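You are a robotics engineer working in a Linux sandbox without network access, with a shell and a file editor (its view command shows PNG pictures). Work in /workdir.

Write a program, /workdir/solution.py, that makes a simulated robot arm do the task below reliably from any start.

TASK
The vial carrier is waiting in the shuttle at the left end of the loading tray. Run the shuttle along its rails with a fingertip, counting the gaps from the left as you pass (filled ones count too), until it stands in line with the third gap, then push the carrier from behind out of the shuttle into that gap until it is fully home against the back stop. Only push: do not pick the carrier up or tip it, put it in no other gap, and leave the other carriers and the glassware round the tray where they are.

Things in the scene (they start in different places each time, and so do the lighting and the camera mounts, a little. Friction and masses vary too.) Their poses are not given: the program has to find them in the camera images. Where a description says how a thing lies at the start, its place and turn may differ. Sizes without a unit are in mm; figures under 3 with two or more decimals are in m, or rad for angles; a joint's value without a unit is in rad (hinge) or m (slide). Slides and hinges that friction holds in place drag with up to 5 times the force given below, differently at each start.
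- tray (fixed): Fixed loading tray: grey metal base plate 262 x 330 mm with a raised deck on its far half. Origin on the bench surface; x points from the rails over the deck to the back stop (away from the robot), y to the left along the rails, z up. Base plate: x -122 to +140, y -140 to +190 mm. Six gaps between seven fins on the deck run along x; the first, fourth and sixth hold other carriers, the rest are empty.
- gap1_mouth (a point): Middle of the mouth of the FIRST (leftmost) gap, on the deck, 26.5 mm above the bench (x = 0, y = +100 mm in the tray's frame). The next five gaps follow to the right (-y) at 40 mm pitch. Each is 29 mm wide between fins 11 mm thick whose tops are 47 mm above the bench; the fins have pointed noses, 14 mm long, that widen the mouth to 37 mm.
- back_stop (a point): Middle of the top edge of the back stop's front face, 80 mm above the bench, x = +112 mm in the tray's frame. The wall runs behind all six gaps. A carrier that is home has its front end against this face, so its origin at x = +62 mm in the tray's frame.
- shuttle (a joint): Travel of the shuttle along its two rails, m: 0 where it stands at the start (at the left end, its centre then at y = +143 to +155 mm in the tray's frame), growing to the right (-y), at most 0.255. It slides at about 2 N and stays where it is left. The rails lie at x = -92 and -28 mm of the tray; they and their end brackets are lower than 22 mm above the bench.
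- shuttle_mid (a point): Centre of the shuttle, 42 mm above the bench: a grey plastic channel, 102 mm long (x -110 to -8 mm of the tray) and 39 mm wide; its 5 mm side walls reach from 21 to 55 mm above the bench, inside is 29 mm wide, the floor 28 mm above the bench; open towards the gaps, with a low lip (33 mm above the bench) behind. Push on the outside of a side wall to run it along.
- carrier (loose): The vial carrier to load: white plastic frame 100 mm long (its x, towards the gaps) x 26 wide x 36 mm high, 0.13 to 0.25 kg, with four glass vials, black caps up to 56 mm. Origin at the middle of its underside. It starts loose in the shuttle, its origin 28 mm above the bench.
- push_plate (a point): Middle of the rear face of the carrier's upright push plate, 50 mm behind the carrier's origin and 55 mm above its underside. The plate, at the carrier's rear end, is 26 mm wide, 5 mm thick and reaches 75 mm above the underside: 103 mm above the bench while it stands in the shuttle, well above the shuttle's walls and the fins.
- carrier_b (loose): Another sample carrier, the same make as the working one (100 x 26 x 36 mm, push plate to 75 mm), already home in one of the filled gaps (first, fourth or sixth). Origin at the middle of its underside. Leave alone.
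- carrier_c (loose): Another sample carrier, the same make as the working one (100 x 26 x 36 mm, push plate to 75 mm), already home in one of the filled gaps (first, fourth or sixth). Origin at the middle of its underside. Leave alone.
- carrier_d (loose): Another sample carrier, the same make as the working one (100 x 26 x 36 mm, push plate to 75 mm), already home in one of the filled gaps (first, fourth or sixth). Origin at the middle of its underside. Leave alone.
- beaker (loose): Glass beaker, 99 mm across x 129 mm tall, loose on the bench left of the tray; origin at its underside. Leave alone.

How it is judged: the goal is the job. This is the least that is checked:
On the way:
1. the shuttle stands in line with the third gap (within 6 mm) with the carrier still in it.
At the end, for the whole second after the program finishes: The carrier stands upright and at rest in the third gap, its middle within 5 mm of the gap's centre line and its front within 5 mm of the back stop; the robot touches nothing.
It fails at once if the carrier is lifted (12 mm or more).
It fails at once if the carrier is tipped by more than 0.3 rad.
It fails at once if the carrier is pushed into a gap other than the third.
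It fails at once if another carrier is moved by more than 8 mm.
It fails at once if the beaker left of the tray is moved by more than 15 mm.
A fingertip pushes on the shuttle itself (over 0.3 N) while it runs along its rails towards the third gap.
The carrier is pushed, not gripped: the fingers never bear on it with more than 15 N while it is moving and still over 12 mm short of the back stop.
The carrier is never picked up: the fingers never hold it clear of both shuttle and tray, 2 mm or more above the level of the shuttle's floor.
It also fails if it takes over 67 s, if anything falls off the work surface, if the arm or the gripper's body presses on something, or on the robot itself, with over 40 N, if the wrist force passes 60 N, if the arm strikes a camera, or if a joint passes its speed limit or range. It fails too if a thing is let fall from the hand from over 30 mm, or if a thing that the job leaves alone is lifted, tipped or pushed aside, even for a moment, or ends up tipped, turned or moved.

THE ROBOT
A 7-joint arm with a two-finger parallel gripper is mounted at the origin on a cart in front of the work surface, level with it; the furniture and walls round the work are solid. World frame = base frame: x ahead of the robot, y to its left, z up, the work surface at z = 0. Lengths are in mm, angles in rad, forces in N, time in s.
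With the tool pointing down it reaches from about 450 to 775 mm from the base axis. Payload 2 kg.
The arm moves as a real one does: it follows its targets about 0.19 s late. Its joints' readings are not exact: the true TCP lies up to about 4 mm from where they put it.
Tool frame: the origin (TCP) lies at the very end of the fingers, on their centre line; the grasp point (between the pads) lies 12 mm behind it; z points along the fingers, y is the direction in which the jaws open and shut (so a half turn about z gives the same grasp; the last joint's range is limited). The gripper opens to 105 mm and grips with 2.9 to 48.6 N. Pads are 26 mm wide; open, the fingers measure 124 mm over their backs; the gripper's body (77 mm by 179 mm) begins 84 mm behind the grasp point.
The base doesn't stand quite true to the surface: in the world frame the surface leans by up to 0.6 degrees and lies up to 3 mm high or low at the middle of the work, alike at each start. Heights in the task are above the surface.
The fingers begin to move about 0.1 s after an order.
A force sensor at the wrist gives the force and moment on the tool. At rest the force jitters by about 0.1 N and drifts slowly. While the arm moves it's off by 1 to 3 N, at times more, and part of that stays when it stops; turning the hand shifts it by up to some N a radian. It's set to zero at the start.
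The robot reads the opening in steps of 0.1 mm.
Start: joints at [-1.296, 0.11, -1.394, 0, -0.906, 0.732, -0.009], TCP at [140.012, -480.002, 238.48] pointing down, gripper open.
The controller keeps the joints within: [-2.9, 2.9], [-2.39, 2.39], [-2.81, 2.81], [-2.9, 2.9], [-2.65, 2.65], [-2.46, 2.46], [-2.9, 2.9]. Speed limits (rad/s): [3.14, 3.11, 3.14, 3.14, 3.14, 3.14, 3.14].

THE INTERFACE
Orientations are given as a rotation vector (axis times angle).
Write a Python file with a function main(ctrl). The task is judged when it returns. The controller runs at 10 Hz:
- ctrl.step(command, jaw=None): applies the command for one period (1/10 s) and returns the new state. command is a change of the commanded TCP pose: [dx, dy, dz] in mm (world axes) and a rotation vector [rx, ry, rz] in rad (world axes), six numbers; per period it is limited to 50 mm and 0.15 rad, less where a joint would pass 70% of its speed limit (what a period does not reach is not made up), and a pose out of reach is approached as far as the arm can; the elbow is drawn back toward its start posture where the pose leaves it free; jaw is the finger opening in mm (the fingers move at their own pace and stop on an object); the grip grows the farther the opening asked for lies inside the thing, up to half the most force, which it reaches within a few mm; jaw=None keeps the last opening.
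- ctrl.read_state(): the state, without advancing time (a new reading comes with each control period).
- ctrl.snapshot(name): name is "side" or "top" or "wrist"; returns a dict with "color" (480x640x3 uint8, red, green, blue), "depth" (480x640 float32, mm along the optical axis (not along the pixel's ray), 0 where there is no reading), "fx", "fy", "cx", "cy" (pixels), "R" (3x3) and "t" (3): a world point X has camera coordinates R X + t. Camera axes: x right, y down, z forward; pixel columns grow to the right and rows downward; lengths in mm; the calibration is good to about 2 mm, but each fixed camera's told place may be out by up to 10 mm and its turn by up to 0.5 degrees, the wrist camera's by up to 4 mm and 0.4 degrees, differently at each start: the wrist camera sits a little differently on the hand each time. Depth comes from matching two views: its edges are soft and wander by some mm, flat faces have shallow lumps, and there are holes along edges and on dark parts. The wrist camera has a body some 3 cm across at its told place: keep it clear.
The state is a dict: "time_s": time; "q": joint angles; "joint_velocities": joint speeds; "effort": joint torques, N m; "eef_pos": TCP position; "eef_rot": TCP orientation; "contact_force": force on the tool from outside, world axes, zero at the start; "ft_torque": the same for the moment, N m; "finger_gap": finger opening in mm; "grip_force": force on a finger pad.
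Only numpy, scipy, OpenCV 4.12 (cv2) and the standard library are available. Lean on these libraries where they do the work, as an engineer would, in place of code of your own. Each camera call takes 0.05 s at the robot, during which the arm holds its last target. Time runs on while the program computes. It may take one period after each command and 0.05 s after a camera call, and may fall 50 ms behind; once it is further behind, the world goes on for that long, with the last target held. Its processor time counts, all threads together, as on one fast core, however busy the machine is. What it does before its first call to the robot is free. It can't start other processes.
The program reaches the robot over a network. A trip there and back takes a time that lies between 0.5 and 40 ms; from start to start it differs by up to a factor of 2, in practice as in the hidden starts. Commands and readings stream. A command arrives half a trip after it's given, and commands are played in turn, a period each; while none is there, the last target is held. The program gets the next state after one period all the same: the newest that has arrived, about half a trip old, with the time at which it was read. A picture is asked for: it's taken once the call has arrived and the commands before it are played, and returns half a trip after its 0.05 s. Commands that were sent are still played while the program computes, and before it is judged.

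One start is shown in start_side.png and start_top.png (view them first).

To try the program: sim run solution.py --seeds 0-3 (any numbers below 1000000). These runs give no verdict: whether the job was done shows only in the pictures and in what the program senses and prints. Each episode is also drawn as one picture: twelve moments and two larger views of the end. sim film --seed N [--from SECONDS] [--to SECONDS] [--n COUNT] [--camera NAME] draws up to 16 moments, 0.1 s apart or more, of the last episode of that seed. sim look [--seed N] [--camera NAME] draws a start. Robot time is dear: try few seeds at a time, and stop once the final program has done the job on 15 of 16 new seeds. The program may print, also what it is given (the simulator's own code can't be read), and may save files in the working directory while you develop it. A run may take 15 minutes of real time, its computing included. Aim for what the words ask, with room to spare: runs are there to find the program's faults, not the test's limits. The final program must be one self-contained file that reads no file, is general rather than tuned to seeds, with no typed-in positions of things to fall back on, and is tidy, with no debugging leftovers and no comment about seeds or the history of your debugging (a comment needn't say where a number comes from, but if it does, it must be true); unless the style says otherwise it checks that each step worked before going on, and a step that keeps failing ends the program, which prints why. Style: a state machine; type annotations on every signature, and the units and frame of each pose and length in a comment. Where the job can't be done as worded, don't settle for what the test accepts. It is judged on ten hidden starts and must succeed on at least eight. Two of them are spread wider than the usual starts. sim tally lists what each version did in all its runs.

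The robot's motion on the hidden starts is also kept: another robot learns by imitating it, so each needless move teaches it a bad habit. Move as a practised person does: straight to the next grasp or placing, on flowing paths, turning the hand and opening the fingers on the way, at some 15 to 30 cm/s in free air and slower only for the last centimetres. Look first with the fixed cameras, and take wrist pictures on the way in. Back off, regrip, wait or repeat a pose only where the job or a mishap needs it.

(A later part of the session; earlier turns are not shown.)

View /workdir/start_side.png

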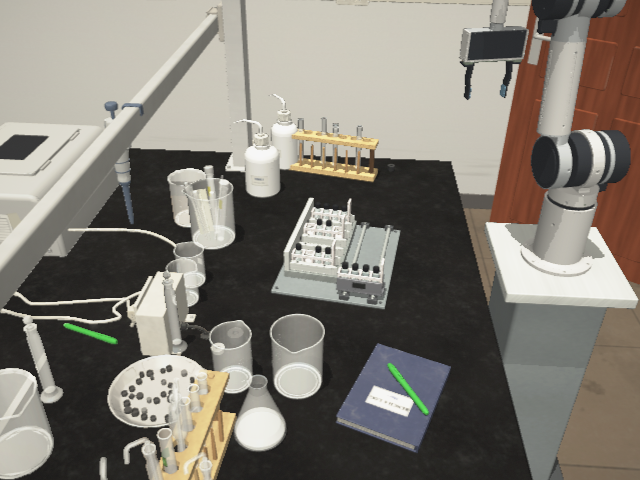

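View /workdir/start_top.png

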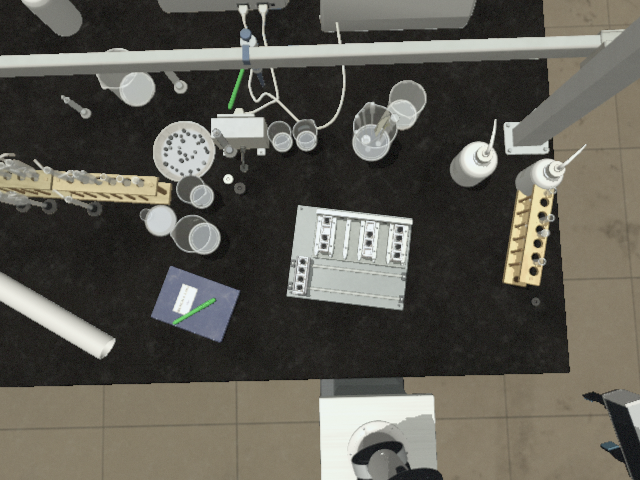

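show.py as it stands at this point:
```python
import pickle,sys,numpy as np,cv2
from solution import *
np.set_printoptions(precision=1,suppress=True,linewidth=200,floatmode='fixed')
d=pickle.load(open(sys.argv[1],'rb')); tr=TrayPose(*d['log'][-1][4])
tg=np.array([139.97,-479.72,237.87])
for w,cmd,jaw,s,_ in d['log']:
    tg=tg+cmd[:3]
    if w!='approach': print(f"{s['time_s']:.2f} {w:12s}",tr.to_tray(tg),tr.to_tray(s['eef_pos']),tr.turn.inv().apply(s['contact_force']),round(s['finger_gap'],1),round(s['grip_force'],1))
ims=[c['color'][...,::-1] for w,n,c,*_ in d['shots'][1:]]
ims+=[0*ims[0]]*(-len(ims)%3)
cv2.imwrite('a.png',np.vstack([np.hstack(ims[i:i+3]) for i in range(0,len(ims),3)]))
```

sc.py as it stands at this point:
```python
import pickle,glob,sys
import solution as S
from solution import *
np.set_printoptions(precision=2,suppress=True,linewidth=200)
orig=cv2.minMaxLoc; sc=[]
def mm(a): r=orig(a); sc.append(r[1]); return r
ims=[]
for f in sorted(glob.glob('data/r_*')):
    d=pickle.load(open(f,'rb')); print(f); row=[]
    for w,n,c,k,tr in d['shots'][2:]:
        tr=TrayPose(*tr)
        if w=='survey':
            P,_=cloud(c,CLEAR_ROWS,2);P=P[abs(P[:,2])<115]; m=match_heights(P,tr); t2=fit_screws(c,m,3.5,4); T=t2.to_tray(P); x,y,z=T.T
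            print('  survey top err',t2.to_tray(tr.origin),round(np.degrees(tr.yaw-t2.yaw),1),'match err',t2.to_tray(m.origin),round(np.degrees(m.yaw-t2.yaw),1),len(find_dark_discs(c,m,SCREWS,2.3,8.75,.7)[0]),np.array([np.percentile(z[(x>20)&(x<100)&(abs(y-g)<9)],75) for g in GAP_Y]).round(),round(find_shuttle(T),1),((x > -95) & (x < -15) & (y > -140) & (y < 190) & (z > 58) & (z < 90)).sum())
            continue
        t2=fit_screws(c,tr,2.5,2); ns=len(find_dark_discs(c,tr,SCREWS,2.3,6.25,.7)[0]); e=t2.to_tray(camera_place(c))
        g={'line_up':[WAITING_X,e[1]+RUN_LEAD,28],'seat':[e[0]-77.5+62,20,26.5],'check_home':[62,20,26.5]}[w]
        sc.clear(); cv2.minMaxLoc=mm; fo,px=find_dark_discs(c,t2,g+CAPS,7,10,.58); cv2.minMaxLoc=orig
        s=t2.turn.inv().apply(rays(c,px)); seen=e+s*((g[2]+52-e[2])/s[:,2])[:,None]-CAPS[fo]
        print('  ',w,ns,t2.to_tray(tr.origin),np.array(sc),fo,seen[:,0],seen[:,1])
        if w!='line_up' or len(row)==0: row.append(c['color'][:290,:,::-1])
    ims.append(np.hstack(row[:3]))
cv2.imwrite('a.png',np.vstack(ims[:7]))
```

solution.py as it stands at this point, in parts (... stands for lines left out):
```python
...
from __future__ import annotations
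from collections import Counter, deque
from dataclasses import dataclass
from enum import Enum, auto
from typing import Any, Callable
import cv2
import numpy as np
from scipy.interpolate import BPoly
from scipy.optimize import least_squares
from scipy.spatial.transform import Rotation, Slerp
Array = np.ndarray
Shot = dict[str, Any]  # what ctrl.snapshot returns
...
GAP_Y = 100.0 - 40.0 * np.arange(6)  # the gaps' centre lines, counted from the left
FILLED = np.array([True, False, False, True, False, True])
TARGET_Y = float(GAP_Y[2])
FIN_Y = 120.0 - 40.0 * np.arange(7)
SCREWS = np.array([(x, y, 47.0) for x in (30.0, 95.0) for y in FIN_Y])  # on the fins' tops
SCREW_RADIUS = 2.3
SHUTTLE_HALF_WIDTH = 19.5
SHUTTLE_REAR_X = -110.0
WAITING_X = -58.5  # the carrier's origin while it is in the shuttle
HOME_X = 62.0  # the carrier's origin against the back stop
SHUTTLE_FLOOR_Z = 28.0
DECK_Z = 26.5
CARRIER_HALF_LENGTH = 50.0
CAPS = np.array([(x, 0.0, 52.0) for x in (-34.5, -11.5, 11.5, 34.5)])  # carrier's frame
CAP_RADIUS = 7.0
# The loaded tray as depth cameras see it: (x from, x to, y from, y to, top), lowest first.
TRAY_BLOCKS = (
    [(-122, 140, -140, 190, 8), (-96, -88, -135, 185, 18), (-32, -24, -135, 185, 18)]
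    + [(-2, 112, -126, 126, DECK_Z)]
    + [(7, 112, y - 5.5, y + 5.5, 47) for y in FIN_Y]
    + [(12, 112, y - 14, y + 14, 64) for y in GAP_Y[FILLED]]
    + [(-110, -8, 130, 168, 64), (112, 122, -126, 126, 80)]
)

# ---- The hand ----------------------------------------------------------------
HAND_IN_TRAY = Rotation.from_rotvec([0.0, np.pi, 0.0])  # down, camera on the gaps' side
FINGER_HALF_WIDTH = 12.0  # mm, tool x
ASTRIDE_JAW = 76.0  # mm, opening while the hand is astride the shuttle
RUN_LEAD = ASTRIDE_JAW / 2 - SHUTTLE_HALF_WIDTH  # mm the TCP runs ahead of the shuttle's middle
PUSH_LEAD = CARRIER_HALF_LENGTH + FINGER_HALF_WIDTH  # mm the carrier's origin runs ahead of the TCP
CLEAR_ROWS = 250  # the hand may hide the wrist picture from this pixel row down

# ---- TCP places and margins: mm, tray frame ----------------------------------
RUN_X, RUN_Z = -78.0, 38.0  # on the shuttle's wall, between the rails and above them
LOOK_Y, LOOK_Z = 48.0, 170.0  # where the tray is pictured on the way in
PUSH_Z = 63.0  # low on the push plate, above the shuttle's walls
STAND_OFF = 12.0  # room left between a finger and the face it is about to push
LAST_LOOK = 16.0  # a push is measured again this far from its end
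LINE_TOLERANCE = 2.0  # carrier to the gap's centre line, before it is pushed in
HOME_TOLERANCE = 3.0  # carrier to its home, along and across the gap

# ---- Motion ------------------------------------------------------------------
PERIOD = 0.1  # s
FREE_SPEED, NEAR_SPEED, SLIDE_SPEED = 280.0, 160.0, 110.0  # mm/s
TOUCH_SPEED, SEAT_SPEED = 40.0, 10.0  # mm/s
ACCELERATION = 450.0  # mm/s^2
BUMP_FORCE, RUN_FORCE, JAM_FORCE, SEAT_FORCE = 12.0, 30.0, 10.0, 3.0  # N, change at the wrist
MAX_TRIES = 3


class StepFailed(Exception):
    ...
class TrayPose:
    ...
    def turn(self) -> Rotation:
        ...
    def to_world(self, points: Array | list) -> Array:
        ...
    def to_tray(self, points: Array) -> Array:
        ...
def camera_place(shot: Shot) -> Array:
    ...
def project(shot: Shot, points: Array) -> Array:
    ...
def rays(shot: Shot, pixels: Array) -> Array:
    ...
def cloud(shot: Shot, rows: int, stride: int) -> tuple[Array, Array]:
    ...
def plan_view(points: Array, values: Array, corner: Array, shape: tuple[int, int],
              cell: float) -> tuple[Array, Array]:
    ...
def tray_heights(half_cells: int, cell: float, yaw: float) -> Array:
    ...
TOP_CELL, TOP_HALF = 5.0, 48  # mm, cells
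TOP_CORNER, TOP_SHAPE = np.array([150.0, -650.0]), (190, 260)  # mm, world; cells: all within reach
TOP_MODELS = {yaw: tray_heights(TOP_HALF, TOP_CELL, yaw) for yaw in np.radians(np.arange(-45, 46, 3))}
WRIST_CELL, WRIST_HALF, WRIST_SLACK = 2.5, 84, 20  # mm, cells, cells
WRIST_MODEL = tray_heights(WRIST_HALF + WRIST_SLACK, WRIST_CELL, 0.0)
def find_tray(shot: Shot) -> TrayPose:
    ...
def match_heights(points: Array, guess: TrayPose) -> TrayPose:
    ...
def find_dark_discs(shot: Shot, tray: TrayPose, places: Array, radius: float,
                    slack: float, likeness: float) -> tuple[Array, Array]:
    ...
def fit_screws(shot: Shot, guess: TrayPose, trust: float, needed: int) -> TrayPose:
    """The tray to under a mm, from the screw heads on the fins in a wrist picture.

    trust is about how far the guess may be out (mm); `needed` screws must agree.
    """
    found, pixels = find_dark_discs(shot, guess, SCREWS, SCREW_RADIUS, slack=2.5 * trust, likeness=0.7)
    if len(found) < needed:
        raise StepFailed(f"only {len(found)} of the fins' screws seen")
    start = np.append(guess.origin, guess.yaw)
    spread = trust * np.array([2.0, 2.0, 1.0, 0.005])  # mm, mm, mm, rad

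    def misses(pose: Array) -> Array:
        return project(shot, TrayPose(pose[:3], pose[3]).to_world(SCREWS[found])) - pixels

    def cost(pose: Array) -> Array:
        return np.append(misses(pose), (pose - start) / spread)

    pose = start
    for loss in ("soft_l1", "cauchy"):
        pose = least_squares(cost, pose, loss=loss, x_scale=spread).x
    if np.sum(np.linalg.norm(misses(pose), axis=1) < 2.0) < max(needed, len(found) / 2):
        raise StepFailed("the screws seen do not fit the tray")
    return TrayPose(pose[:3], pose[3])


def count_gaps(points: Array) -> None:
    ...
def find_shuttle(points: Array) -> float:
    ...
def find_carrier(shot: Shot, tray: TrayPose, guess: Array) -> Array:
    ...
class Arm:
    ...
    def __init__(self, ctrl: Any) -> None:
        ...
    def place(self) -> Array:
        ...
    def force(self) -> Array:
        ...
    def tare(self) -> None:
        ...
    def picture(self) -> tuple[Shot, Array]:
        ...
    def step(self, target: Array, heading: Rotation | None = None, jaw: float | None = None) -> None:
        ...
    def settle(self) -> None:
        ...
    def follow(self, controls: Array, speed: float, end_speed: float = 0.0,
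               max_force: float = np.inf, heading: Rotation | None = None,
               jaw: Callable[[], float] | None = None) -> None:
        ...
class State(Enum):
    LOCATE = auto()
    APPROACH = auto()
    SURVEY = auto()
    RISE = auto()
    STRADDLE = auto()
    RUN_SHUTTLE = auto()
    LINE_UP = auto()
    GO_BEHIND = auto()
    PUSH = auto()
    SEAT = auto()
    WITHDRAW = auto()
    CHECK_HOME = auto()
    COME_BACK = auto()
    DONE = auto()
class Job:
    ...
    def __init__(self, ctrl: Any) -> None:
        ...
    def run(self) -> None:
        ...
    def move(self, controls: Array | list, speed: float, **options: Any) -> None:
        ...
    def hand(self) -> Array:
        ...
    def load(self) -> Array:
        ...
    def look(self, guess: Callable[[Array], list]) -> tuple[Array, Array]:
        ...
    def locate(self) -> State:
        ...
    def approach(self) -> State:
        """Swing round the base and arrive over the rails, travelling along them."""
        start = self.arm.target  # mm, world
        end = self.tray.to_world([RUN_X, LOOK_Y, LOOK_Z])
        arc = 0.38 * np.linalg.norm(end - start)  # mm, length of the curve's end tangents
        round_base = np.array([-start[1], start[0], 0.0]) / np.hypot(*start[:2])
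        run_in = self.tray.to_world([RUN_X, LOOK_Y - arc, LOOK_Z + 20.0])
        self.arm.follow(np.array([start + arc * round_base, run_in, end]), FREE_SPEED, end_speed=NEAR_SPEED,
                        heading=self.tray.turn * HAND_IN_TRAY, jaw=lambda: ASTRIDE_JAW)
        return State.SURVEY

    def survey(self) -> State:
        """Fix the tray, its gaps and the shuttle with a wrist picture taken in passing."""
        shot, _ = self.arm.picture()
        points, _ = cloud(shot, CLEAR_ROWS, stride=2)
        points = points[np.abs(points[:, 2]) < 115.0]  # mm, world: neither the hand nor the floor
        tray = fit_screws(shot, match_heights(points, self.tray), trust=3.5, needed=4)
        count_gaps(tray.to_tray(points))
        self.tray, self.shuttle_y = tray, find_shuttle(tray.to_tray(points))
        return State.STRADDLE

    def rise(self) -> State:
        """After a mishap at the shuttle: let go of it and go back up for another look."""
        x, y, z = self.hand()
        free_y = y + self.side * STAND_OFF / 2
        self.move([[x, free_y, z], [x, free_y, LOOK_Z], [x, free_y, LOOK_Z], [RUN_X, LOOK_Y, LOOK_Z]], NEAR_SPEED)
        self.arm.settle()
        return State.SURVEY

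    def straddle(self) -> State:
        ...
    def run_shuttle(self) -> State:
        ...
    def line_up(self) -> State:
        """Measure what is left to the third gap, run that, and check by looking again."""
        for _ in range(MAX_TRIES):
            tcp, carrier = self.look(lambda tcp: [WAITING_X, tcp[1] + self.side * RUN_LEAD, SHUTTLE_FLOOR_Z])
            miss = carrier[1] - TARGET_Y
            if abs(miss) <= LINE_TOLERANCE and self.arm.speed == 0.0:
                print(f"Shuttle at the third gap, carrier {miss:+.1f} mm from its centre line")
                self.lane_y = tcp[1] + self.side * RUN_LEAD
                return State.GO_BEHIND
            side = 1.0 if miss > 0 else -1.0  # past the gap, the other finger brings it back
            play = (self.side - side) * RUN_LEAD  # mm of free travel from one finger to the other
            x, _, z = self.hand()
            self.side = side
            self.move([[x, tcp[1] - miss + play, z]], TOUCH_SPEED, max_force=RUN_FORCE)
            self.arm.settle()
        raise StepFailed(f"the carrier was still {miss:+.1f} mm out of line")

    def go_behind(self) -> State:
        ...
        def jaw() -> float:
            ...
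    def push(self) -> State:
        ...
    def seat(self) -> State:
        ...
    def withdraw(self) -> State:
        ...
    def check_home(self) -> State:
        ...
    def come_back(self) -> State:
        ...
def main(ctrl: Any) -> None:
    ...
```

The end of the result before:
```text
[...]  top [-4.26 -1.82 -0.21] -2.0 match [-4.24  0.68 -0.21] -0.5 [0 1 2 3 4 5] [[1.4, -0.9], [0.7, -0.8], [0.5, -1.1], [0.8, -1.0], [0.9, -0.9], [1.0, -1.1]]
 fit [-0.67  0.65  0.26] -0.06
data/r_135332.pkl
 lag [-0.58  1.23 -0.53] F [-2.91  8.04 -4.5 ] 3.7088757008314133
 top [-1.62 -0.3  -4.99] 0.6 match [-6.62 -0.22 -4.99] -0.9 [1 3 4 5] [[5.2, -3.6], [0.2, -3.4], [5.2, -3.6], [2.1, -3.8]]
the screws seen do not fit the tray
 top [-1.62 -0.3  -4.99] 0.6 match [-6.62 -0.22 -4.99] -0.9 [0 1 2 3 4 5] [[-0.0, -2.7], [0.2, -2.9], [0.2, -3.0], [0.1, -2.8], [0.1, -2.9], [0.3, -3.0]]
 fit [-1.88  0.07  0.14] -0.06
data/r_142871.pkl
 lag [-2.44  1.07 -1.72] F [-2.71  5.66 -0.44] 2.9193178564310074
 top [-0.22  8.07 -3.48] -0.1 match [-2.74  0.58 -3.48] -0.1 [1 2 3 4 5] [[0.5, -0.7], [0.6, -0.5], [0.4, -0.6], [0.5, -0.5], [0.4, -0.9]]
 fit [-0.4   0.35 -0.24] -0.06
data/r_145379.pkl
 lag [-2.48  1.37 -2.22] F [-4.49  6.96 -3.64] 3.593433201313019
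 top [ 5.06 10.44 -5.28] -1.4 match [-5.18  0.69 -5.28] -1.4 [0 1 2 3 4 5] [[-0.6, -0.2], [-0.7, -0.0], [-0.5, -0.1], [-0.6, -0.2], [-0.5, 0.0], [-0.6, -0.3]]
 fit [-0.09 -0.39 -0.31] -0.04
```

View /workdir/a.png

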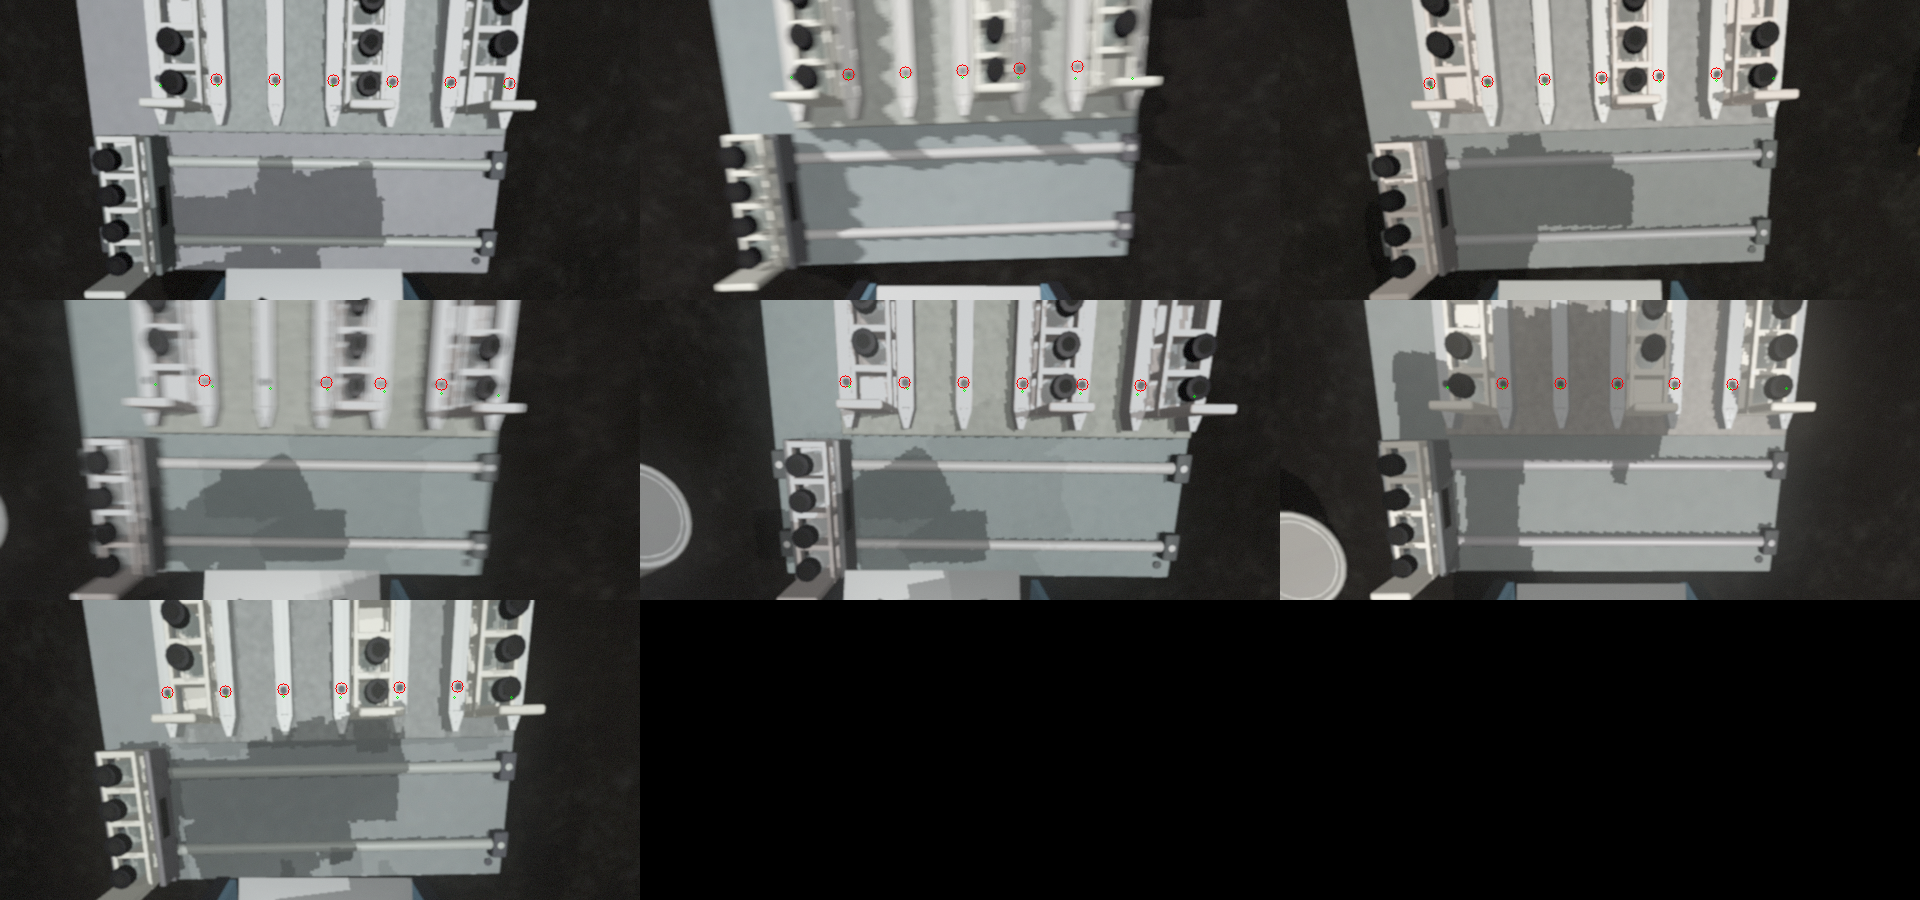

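```bash
cd /workdir; cat > edit3.py <<'E'
s=open('solution.py').read()
def rep(a,b):
    global s
    assert s.count(a)==1,a
    s=s.replace(a,b)
rep("(112, 122, -126, 126, 80)]\n","(112, 122, -126, 126, 80)]\n    + [(10, 17, y - 13, y + 13, 90) for y in GAP_Y[FILLED]]\n")
rep("slack=2.5 * trust, likeness=0.7)","slack=3 * trust, likeness=0.68)")
rep('''    if np.sum(np.linalg.norm(misses(pose), axis=1) < 2.0) < max(needed, len(found) / 2):''','''    agreeing = np.sum(np.linalg.norm(misses(pose), axis=1) < 4.0)  # pixels: allows for motion blur
    if agreeing < max(needed, len(found) / 2):''')
rep("trust=3.5, needed=4","trust=3.5, needed=3")
rep("end_speed=NEAR_SPEED,\n","end_speed=LOOK_SPEED,\n")
rep("TOUCH_SPEED, SEAT_SPEED = 40.0, 10.0","LOOK_SPEED, TOUCH_SPEED, SEAT_SPEED = 120.0, 40.0, 10.0")
rep("FREE_SPEED, NEAR_SPEED, SLIDE_SPEED = 280.0, 160.0, 110.0","FREE_SPEED, NEAR_SPEED, SLIDE_SPEED = 280.0, 180.0, 120.0")
rep("CLEAR_ROWS = 250","RAIL_STIFFNESS = 9.0  # N/mm, about how the arm gives under a load along the rails\nCLEAR_ROWS = 250")
rep('''            if abs(miss) <= LINE_TOLERANCE and self.arm.speed == 0.0:''','''            at_rest = self.arm.speed == 0.0
            if at_rest and abs(miss) <= LINE_TOLERANCE:''')
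rep('''            x, _, z = self.hand()
            self.side = side
            self.move([[x, tcp[1] - miss + play, z]]''','''            x, y, z = self.hand()
            give = abs(tcp[1] - y) if at_rest else abs(self.load()[1]) / RAIL_STIFFNESS  # mm
            self.side = side
            self.move([[x, tcp[1] - miss + play - side * give, z]]''')
open('solution.py','w').write(s)
E
python3 edit3.py; sed -i 's/2.3,8.75,.7)/2.3,10.5,.68)/; s/3.5,4)/3.5,3)/' dbg.py sc.py; python3 dbg.py | grep -v lag | cut -c1-170; python3 sc.py | grep -v survey
```

View /workdir/a.png

```text
data/r_107124.pkl
 top [ 1.46  5.35 -5.02] 0.5 match [-0.99  0.32 -5.02] 0.5 [1 2 3 4 5 6] [[0.3, -0.8], [0.5, -0.5], [0.4, -0.9], [0.3, -1.2], [0.4, -0.9], [-0.5, -1.2]]
 fit [-0.62  0.22  0.51] -0.06
data/r_118389.pkl
 top [-11.74   1.1   -1.32] -2.1 match [-1.71  3.48 -1.32] -0.6 [1 2 3 4 5] [[2.4, -3.1], [2.7, -3.2], [2.8, -3.3], [2.9, -3.2], [-8.2, 5.9]]
 fit [-1.95  2.01 -0.43] -0.04
data/r_120081.pkl
 top [-4.26 -1.82 -0.21] -2.0 match [-1.74  0.66 -0.21] -0.5 [0 1 2 3 4 5] [[1.4, -0.9], [0.7, -0.8], [0.5, -1.0], [0.8, -1.0], [0.9, -1.2], [1.0, -1.1]]
 fit [-0.7   0.66  0.25] -0.08
data/r_135332.pkl
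 top [-1.62 -0.3  -4.99] 0.6 match [-4.12 -0.32 -4.99] 0.6 [1 3 4 5] [[5.3, -3.4], [0.2, -3.4], [5.2, -3.6], [-7.9, 4.7]]
the screws seen do not fit the tray
 top [-1.62 -0.3  -4.99] 0.6 match [-4.12 -0.32 -4.99] 0.6 [0 1 2 3 4 5] [[0.0, -2.6], [-0.1, -2.9], [0.2, -2.8], [0.2, -3.1], [0.1, -3.0], [0.4, -3.0]]
 fit [-1.86  0.04  0.  ] -0.04
data/r_142871.pkl
 top [-0.22  8.07 -3.48] -0.1 match [-2.74  0.58 -3.48] -0.1 [1 2 3 4 5] [[0.5, -0.7], [0.6, -0.5], [0.4, -0.6], [0.5, -0.5], [0.4, -0.9]]
 fit [-0.4   0.35 -0.24] -0.06
data/r_145379.pkl
 top [ 5.06 10.44 -5.28] -1.4 match [-2.42  0.43 -5.28] 0.1 [0 1 2 3 4 5] [[-0.8, 0.0], [-0.6, 0.1], [-0.4, -0.1], [-0.5, -0.0], [-0.3, -0.2], [-0.7, -0.1]]
 fit [-0.03 -0.36 -0.42] -0.04
data/r_107124.pkl
   line_up 4 [-0.91 -0.23  0.77] [0.5  0.52 0.71 0.84] [3] [-56.75] [49.83]
   line_up 5 [0.26 0.02 0.01] [0.48 0.51 0.71 0.84] [3] [-56.75] [21.41]
   seat 10 [ 0.02  0.44 -0.17] [0.71 0.87 0.92 0.85] [1 2 3] [33.43 34.59 33.43] [21.17 20.58 20.58]
   check_home 11 [ 0.32  0.09 -0.27] [0.85 0.93 0.92 0.85] [0 1 2 3] [62.   62.   63.17 62.  ] [21.17 21.17 21.17 21.17]
data/r_118389.pkl
   line_up 4 [-1.29  2.21 -0.26] [0.42 0.45 0.68 0.89] [3] [-56.75] [51.77]
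   line_up 5 [ 0.35 -0.94  0.53] [0.41 0.45 0.67 0.89] [3] [-56.75] [20.95]
   seat 8 [-1.13  0.73 -0.57] [0.72 0.92 0.95 0.9 ] [1 2 3] [27.56 28.72 28.72] [20.58 21.17 21.17]
   check_home 11 [ 1.24  0.66 -1.13] [0.94 0.96 0.96 0.91] [0 1 2 3] [62.   62.   63.17 62.58] [21.17 21.17 21.17 21.17]
data/r_120081.pkl
   line_up 4 [-1.04  0.11  0.62] [0.51 0.53 0.71 0.86] [3] [-58.5] [52.92]
   line_up 5 [ 0.45 -0.05 -0.16] [0.51 0.53 0.71 0.85] [3] [-57.92] [20.85]
   seat 10 [-0.08  0.6  -0.2 ] [0.73 0.88 0.94 0.9 ] [1 2 3] [29.78 30.95 30.95] [21.17 21.17 20.58]
   check_home 12 [ 0.3   0.14 -0.47] [0.96 0.94 0.96 0.91] [0 1 2 3] [62.   62.   63.17 62.58] [21.17 21.17 21.17 21.17]
data/r_135332.pkl
Traceback (most recent call last):
  File "/workdir/sc.py", line 13, in <module>
    P,_=cloud(c,CLEAR_ROWS,2);P=P[abs(P[:,2])<115]; m=match_heights(P,tr); t2=fit_screws(c,m,3.5,3); T=t2.to_tray(P); x,y,z=T.T
                                                                              ~~~~~~~~~~^^^^^^^^^^^
  File "/workdir/solution.py", line 249, in fit_screws
    raise StepFailed("the screws seen do not fit the tray")
solution.StepFailed: the screws seen do not fit the tray
```

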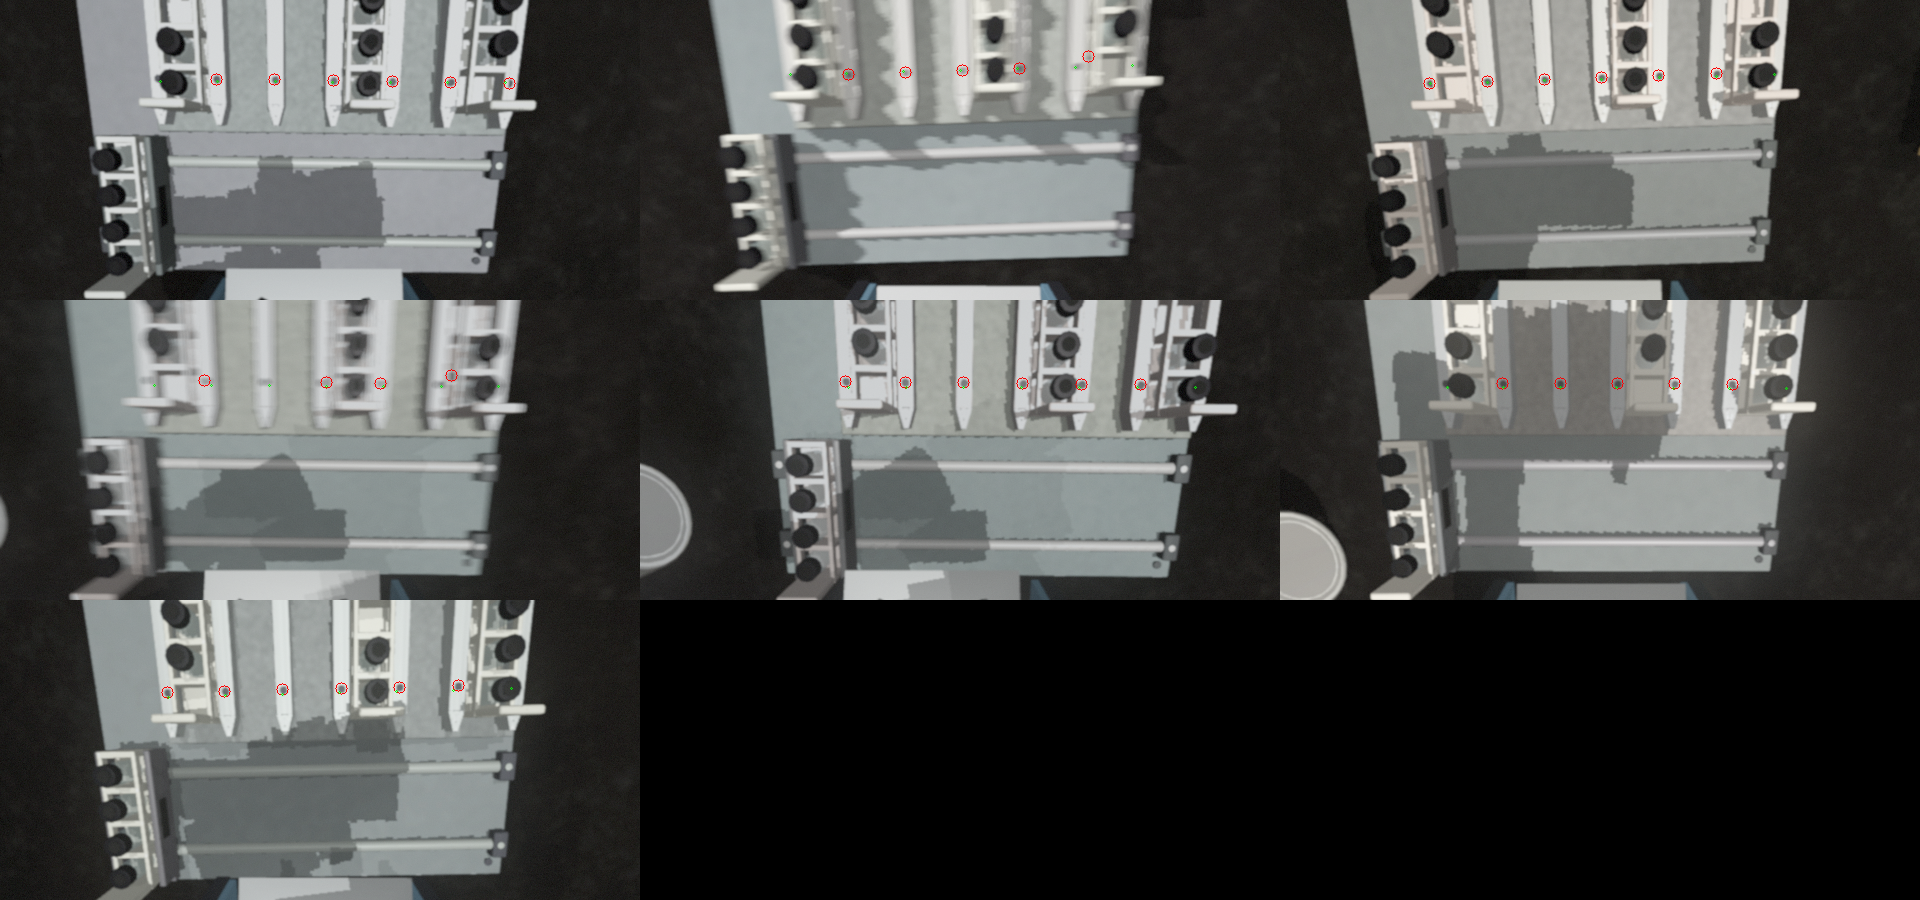

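```bash
cd /workdir; sed -i 's/slack=3 \* trust, likeness=0.68/slack=2.2 * trust, likeness=0.68/; s/= 120.0, 40.0, 10.0/= 90.0, 40.0, 10.0/' solution.py; sed -i 's/2.3,10.5,.68)/2.3,7.7,.68)/' dbg.py sc.py; python3 dbg.py | grep -A3 135332; rm data/r_*; cat solution.py wrap_tail.py > dev.py; sim run dev.py --seeds 13 | grep -v drawn;  sim run dev.py --seeds 15-17 | grep -v drawn; python3 dbg.py; python3 show.py data/r_135332.pkl
```

View /workdir/a.png

```text
data/r_135332.pkl
 lag [-0.58  1.23 -0.53] F [-2.91  8.04 -4.5 ] 3.7088757008314133
 top [-1.62 -0.3  -4.99] 0.6 match [-4.12 -0.32 -4.99] 0.6 [1 3 4 5] [[5.3, -3.4], [0.2, -3.4], [5.2, -3.6], [-7.9, 4.7]]
the screws seen do not fit the tray
seed 13: ran (12.92 s, 0.06 s of it while the program computed)
  peaks (forces smoothed over 0.04 s; joint_speed as a share of its limit): {'wrist_N': 11.22, 'joint_speed': 0.18}
  printed:
    Shuttle at the third gap, carrier +1.2 mm from its centre line
    Carrier home in the third gap: -0.3 mm from the back stop, +0.9 mm from the centre line
    data/r_145379.pkl TrayPose(origin=array([579.03714771,  64.45956718,   5.75012422]), yaw=np.float64(-0.07990844978900247))
1 run
seed 15: ran (13.32 s, 0.07 s of it while the program computed)
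  peaks (forces smoothed over 0.04 s; joint_speed as a share of its limit): {'wrist_N': 12.36, 'joint_speed': 0.19}
  printed:
    Shuttle at the third gap, carrier -0.7 mm from its centre line
    Carrier home in the third gap: -0.0 mm from the back stop, +0.0 mm from the centre line
    data/r_135332.pkl TrayPose(origin=array([589.81065954, 150.1445641 ,   6.61246956]), yaw=np.float64(-0.16712607900485887))
seed 16: ran (12.8 s, 0.06 s of it while the program computed)
  peaks (forces smoothed over 0.04 s; joint_speed as a share of its limit): {'wrist_N': 10.65, 'joint_speed': 0.2}
  printed:
    Shuttle at the third gap, carrier -0.5 mm from its centre line
    Carrier home in the third gap: -0.3 mm from the back stop, -0.6 mm from the centre line
    data/r_121790.pkl TrayPose(origin=array([544.90681506,  92.35995389,   5.0807464 ]), yaw=np.float64(-0.0465764069211351))
seed 17: ran (12.52 s, 0.07 s of it while the program computed)
  peaks (forces smoothed over 0.04 s; joint_speed as a share of its limit): {'wrist_N': 9.16, 'joint_speed': 0.19}
  printed:
    Shuttle at the third gap, carrier +0.3 mm from its centre line
    Carrier home in the third gap: -0.0 mm from the back stop, +1.2 mm from the centre line
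    data/r_141265.pkl TrayPose(origin=array([570.22800781,   1.91350361,   5.49186259]), yaw=np.float64(-0.04127525671495195))
3 run
data/r_121790.pkl
 lag [-0.06 -0.23  0.67] F [-0.19  1.76  1.04] 0.7786467298865318
 top [ 0.08 -7.82 -4.83] -0.4 match [-2.52 -2.87 -4.83] 1.1 [1 2 3 4 5] [[-0.4, -1.0], [-0.6, -1.0], [-0.5, -0.9], [-0.3, -1.2], [-0.5, -1.1]]
 fit [-0.63 -0.34 -0.28] 0.0
data/r_135332.pkl
 lag [-0.83  1.17 -0.6 ] F [-4.45  7.86 -4.82] 3.709864318370819
 top [-1.62 -0.26 -4.96] 0.6 match [-4.12 -0.29 -4.96] 0.6 [0 1 2 3 4 5] [[3.3, -3.3], [3.2, -3.5], [3.2, -3.4], [3.2, -3.4], [3.7, -3.3], [-9.1, 5.0]]
 fit [-2.12  2.2  -0.01] 0.08
data/r_141265.pkl
 lag [-1.92  0.92 -1.74] F [-3.37  5.74 -3.19] 2.798134982585907
 top [-10.77   7.26  -5.3 ] -0.7 match [-0.87 -0.37 -5.3 ] -0.7 [1 2 3 4 5 6] [[-0.5, -0.4], [-0.6, -0.6], [-0.7, -0.5], [-0.5, -0.7], [-0.5, -0.6], [-2.6, -0.5]]
 fit [-0.38 -0.39  0.35] -0.05
data/r_145379.pkl
 lag [-2.53  1.41 -2.22] F [-4.17  7.41 -3.02] 3.5928473621606827
 top [ 9.99 10.84 -5.23] -1.4 match [-2.75  1.15 -5.23] -1.4 [0 1 2 3 4 5] [[-0.9, 0.0], [-0.7, 0.3], [-0.8, -0.1], [-0.7, 0.1], [-0.5, 0.1], [-0.9, -0.0]]
 fit [ 0.04 -0.5  -0.32] -0.03
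3.85 straddle     [-80.1  58.4 165.5] [-81.1  39.8 166.3] [-2.8 -0.1 -1.0] 76.0 0.0
3.95 straddle     [-80.2  74.5 165.3] [-80.9  48.2 166.1] [-2.3 -1.5  0.3] 76.0 0.0
4.05 straddle     [-80.2  92.7 163.3] [-80.2  59.7 166.5] [-2.2 -1.5  0.4] 76.0 0.0
4.15 straddle     [-80.2 110.0 157.6] [-79.7  75.4 165.9] [-2.2 -1.2  0.5] 76.0 0.0
4.25 straddle     [-80.3 124.0 146.0] [-79.6  92.9 162.9] [-1.6 -0.4 -0.2] 76.0 0.0
4.35 straddle     [-80.3 132.1 129.7] [-79.7 109.6 156.0] [-1.7 -1.4  1.1] 76.0 0.0
4.45 straddle     [-80.3 135.8 111.8] [-81.3 121.6 144.2] [-2.0 -0.8  0.2] 76.0 0.0
4.55 straddle     [-80.3 137.5  93.5] [-79.5 131.2 130.7] [-1.6 -0.2  0.5] 76.0 0.0
4.65 straddle     [-80.3 138.1  75.2] [-78.3 136.4 114.6] [-1.5 -0.2  0.1] 76.0 0.0
4.75 straddle     [-80.3 138.3  59.0] [-79.3 137.5  95.3] [-1.0  0.3 -0.3] 76.0 0.0
4.85 straddle     [-80.3 138.3  47.3] [-79.7 137.6  76.9] [-0.7 -0.8 -1.0] 76.0 0.0
4.95 straddle     [-80.3 138.3  40.4] [-80.1 137.5  61.2] [-1.0 -1.2 -0.7] 76.0 0.0
5.05 straddle     [-80.3 138.3  38.0] [-80.3 137.5  49.8] [-1.8 -1.0  0.2] 76.0 0.0
5.15 run_shuttle  [-80.3 135.7  38.0] [-80.3 137.6  43.0] [-2.6 -0.6  0.0] 76.0 0.0
5.25 run_shuttle  [-80.3 131.2  38.0] [-80.5 137.5  40.1] [-2.0 -0.9  0.3] 76.0 0.0
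5.35 run_shuttle  [-80.3 126.8  38.0] [-81.9 136.4  37.4] [-1.0 -1.0  0.4] 76.0 0.0
5.45 run_shuttle  [-80.3 122.3  38.0] [-83.0 133.2  35.2] [-2.5 -0.3  0.2] 76.0 0.0
5.55 run_shuttle  [-80.3 116.3  38.0] [-81.6 128.7  36.2] [-2.3 -0.2  0.1] 76.0 0.0
5.65 run_shuttle  [-80.3 106.1  38.0] [-79.8 123.9  37.6] [-5.8 10.4 -5.8] 76.0 4.6
5.75 run_shuttle  [-80.2  94.4  38.0] [-79.8 117.5  37.6] [-5.4  7.4 -4.7] 76.0 4.0
5.85 run_shuttle  [-80.2  82.7  38.0] [-79.9 108.1  37.6] [-5.7  6.9 -6.0] 76.2 4.1
5.95 run_shuttle  [-80.2  71.0  38.0] [-80.0  96.9  37.6] [-5.5  7.5 -6.1] 76.2 4.1
6.05 run_shuttle  [-80.2  59.3  38.0] [-80.1  85.2  37.6] [-5.7  8.3 -4.4] 76.2 4.1
6.15 run_shuttle  [-80.2  47.6  38.0] [-80.2  73.4  37.6] [-5.3  7.8 -4.7] 76.2 4.1
6.25 run_shuttle  [-80.2  35.9  38.0] [-80.3  61.6  37.5] [-4.9  7.8 -4.4] 76.2 4.1
6.35 run_shuttle  [-80.1  25.6  38.0] [-80.4  49.7  37.5] [-5.9  8.0 -4.6] 76.2 4.0
6.45 run_shuttle  [-80.1  19.6  38.0] [-80.6  38.4  37.5] [-5.7  6.7 -4.5] 76.2 4.0
6.62 line_up      [-80.1  15.7  38.0] [-80.8  24.6  37.5] [-5.5  7.1 -5.4] 76.0 3.8
6.72 line_up      [-80.1  11.9  38.0] [-80.8  20.7  37.4] [-6.1  6.8 -4.5] 76.0 3.8
6.82 line_up      [-80.1   8.0  38.0] [-80.8  17.1  37.4] [-6.3  7.5 -4.7] 76.0 3.8
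6.92 line_up      [-80.1   4.1  38.0] [-80.8  13.3  37.4] [-6.1  7.2 -4.3] 76.0 3.8
7.02 line_up      [-80.1   0.2  38.0] [-80.8   9.4  37.4] [-6.6  7.5 -4.3] 76.0 3.8
7.12 line_up      [-80.1  -1.9  38.0] [-80.9   5.5  37.4] [-5.8  7.4 -4.7] 76.0 3.8
7.22 line_up      [-80.1  -1.9  38.0] [-80.9   2.1  37.4] [-5.8  6.7 -5.2] 76.0 3.8
7.32 line_up      [-80.1  -1.9  38.0] [-81.0   0.1  37.4] [-6.2  6.4 -4.6] 76.0 3.7
7.42 line_up      [-80.1  -1.9  38.0] [-81.0  -0.5  37.4] [-6.1  6.9 -4.8] 76.0 3.7
7.52 line_up      [-80.1  -1.9  38.0] [-81.0  -0.7  37.4] [-6.2  6.8 -4.6] 76.0 3.7
7.68 go_behind    [-80.3   0.0  39.0] [-81.0  -0.7  37.4] [-6.0  6.9 -4.6] 76.0 3.7
7.78 go_behind    [-82.3   5.2  42.1] [-81.0  -0.7  37.4] [-6.1  6.8 -4.7] 76.0 3.7
7.88 go_behind    [-89.5  11.2  47.0] [-81.1  -0.8  37.5] [-2.8  3.6 -4.0] 76.0 2.2
7.98 go_behind    [-102.6   15.5   52.6] [-83.2   1.8  40.5] [-2.2 -1.0 -1.0] 76.0 0.0
8.08 go_behind    [-116.7   17.4   57.4] [-88.5   8.8  48.1] [-2.1  0.2  0.8] 76.0 0.0
8.18 go_behind    [-126.9   18.0   60.5] [-100.6   14.1   54.7] [-1.8 -0.0  1.8] 76.0 0.0
8.28 go_behind    [-133.1   18.1   62.2] [-115.4   16.0   58.8] [-3.1 -1.1  0.4] 76.0 0.0
8.38 go_behind    [-135.2   18.1   62.8] [-125.4   17.2   61.6] [-3.0 -0.9 -0.1] 67.8 0.0
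8.48 go_behind    [-135.2   18.1   62.8] [-131.3   17.7   63.1] [-2.1 -1.1  0.5] 51.5 0.0
8.58 push         [-132.9   18.1   62.8] [-133.8   17.7   63.4] [-2.7 -0.7  0.2] 34.3 0.0
8.68 push         [-128.9   18.1   62.8] [-134.1   17.7   63.4] [-2.1 -0.7  0.4] 16.8 0.0
8.78 push         [-124.9   18.1   62.8] [-134.1   17.7   63.3] [-2.6 -1.0  0.2] 2.8 0.0
8.88 push         [-120.8   18.1   62.8] [-131.6   18.9   63.3] [-2.3 -0.4  0.7] 0.4 0.0
8.98 push         [-116.8   18.1   62.8] [-127.8   18.8   63.3] [-2.6 -0.7 -0.1] 0.4 0.0
9.08 push         [-112.8   18.1   62.8] [-122.7   18.4   63.2] [-2.7 -0.2  0.9] 0.4 0.5
9.18 push         [-108.7   18.1   62.8] [-117.9   18.0   63.2] [-2.8 -0.6  0.9] 0.4 0.3
9.28 push         [-104.7   18.1   62.8] [-113.3   17.8   63.2] [-2.8 -0.6  0.7] 0.4 0.3
9.38 push         [-100.7   18.1   62.8] [-109.0   17.7   63.2] [-3.6 -0.5  0.1] 0.4 0.3
9.48 push         [-96.7  18.1  62.8] [-104.8   17.6   63.2] [-3.0 -0.6  0.0] 0.4 0.3
9.58 push         [-90.6  18.1  62.8] [-100.7   17.6   63.3] [-3.5 -1.3 -0.1] 0.4 0.3
9.68 push         [-80.3  18.1  62.8] [-96.0  17.6  63.4] [-3.7 -0.7 -0.7] 0.4 0.3
9.78 push         [-68.6  18.1  62.8] [-89.1  17.7  63.5] [-2.8 -1.2 -0.6] 0.4 0.3
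9.88 push         [-56.9  18.1  62.8] [-79.2  17.8  63.6] [-2.5 -0.7  0.6] 0.4 0.3
9.98 push         [-45.2  18.1  62.8] [-67.9  17.8  63.5] [-2.0  0.4  0.5] 0.4 0.2
10.08 push         [-33.5  18.1  62.8] [-56.4  17.8  63.3] [-2.3 -0.5  0.5] 0.4 0.2
10.18 push         [-23.2  18.1  62.8] [-44.8  17.6  63.2] [-2.9 -1.7 -0.3] 0.4 0.2
10.28 push         [-17.2  18.1  62.8] [-33.5  17.6  63.1] [-3.4 -1.1  0.3] 0.4 0.2
10.45 seat         [-12.5  18.1  62.8] [-20.2  17.5  62.9] [-1.9 -1.2  0.3] 0.4 0.0
10.55 seat         [-7.9 18.1 62.8] [-16.6  17.5  63.2] [-3.4 -0.3  0.1] 0.4 0.2
10.65 seat         [-4.3 18.1 62.8] [-12.4  17.7  63.5] [-3.4 -0.3 -0.5] 0.4 0.2
10.75 seat         [-3.3 18.1 62.8] [-8.0 17.8 63.6] [-2.9 -0.6  0.4] 0.4 0.3
10.85 seat         [-2.3 18.1 62.8] [-4.9 17.8 63.6] [-2.8 -0.5  1.0] 0.4 0.3
10.95 seat         [-1.3 18.1 62.8] [-3.4 17.7 63.5] [-3.1 -0.7  1.0] 0.4 0.3
11.05 seat         [-0.3 18.1 62.8] [-2.8 17.6 63.5] [-5.7  0.0  2.5] 0.4 1.6
11.15 seat         [ 0.7 18.1 62.8] [-2.8 17.5 63.5] [-9.9  0.3  5.2] 0.4 3.7
11.25 withdraw     [-2.6 18.1 63.3] [-2.8 17.5 63.5] [-12.9   0.6   7.3] 0.4 5.2
11.35 withdraw     [-8.7 18.1 68.1] [-2.8 17.5 63.5] [-12.7   0.2   6.8] 0.4 5.2
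11.45 withdraw     [-13.6  18.1  79.5] [-2.7 17.3 64.2] [-2.9 -1.3 -0.9] 0.4 0.4
11.55 withdraw     [-16.5  18.1  96.1] [-4.5 16.5 69.6] [-1.9  0.4  0.4] 0.4 0.0
11.65 withdraw     [-17.4  18.1 112.1] [-8.2 15.6 81.7] [-2.6 -0.5  0.6] 0.4 0.0
11.75 withdraw     [-17.5  18.1 123.6] [-14.9  14.9  95.0] [-2.9 -1.1  0.6] 0.4 0.0
11.85 withdraw     [-17.4  18.1 130.5] [-16.8  15.9 109.7] [-3.2 -1.2  0.6] 0.4 0.0
11.95 withdraw     [-17.3  18.1 132.8] [-16.4  17.1 122.0] [-2.9 -0.9  0.9] 0.4 0.0
```

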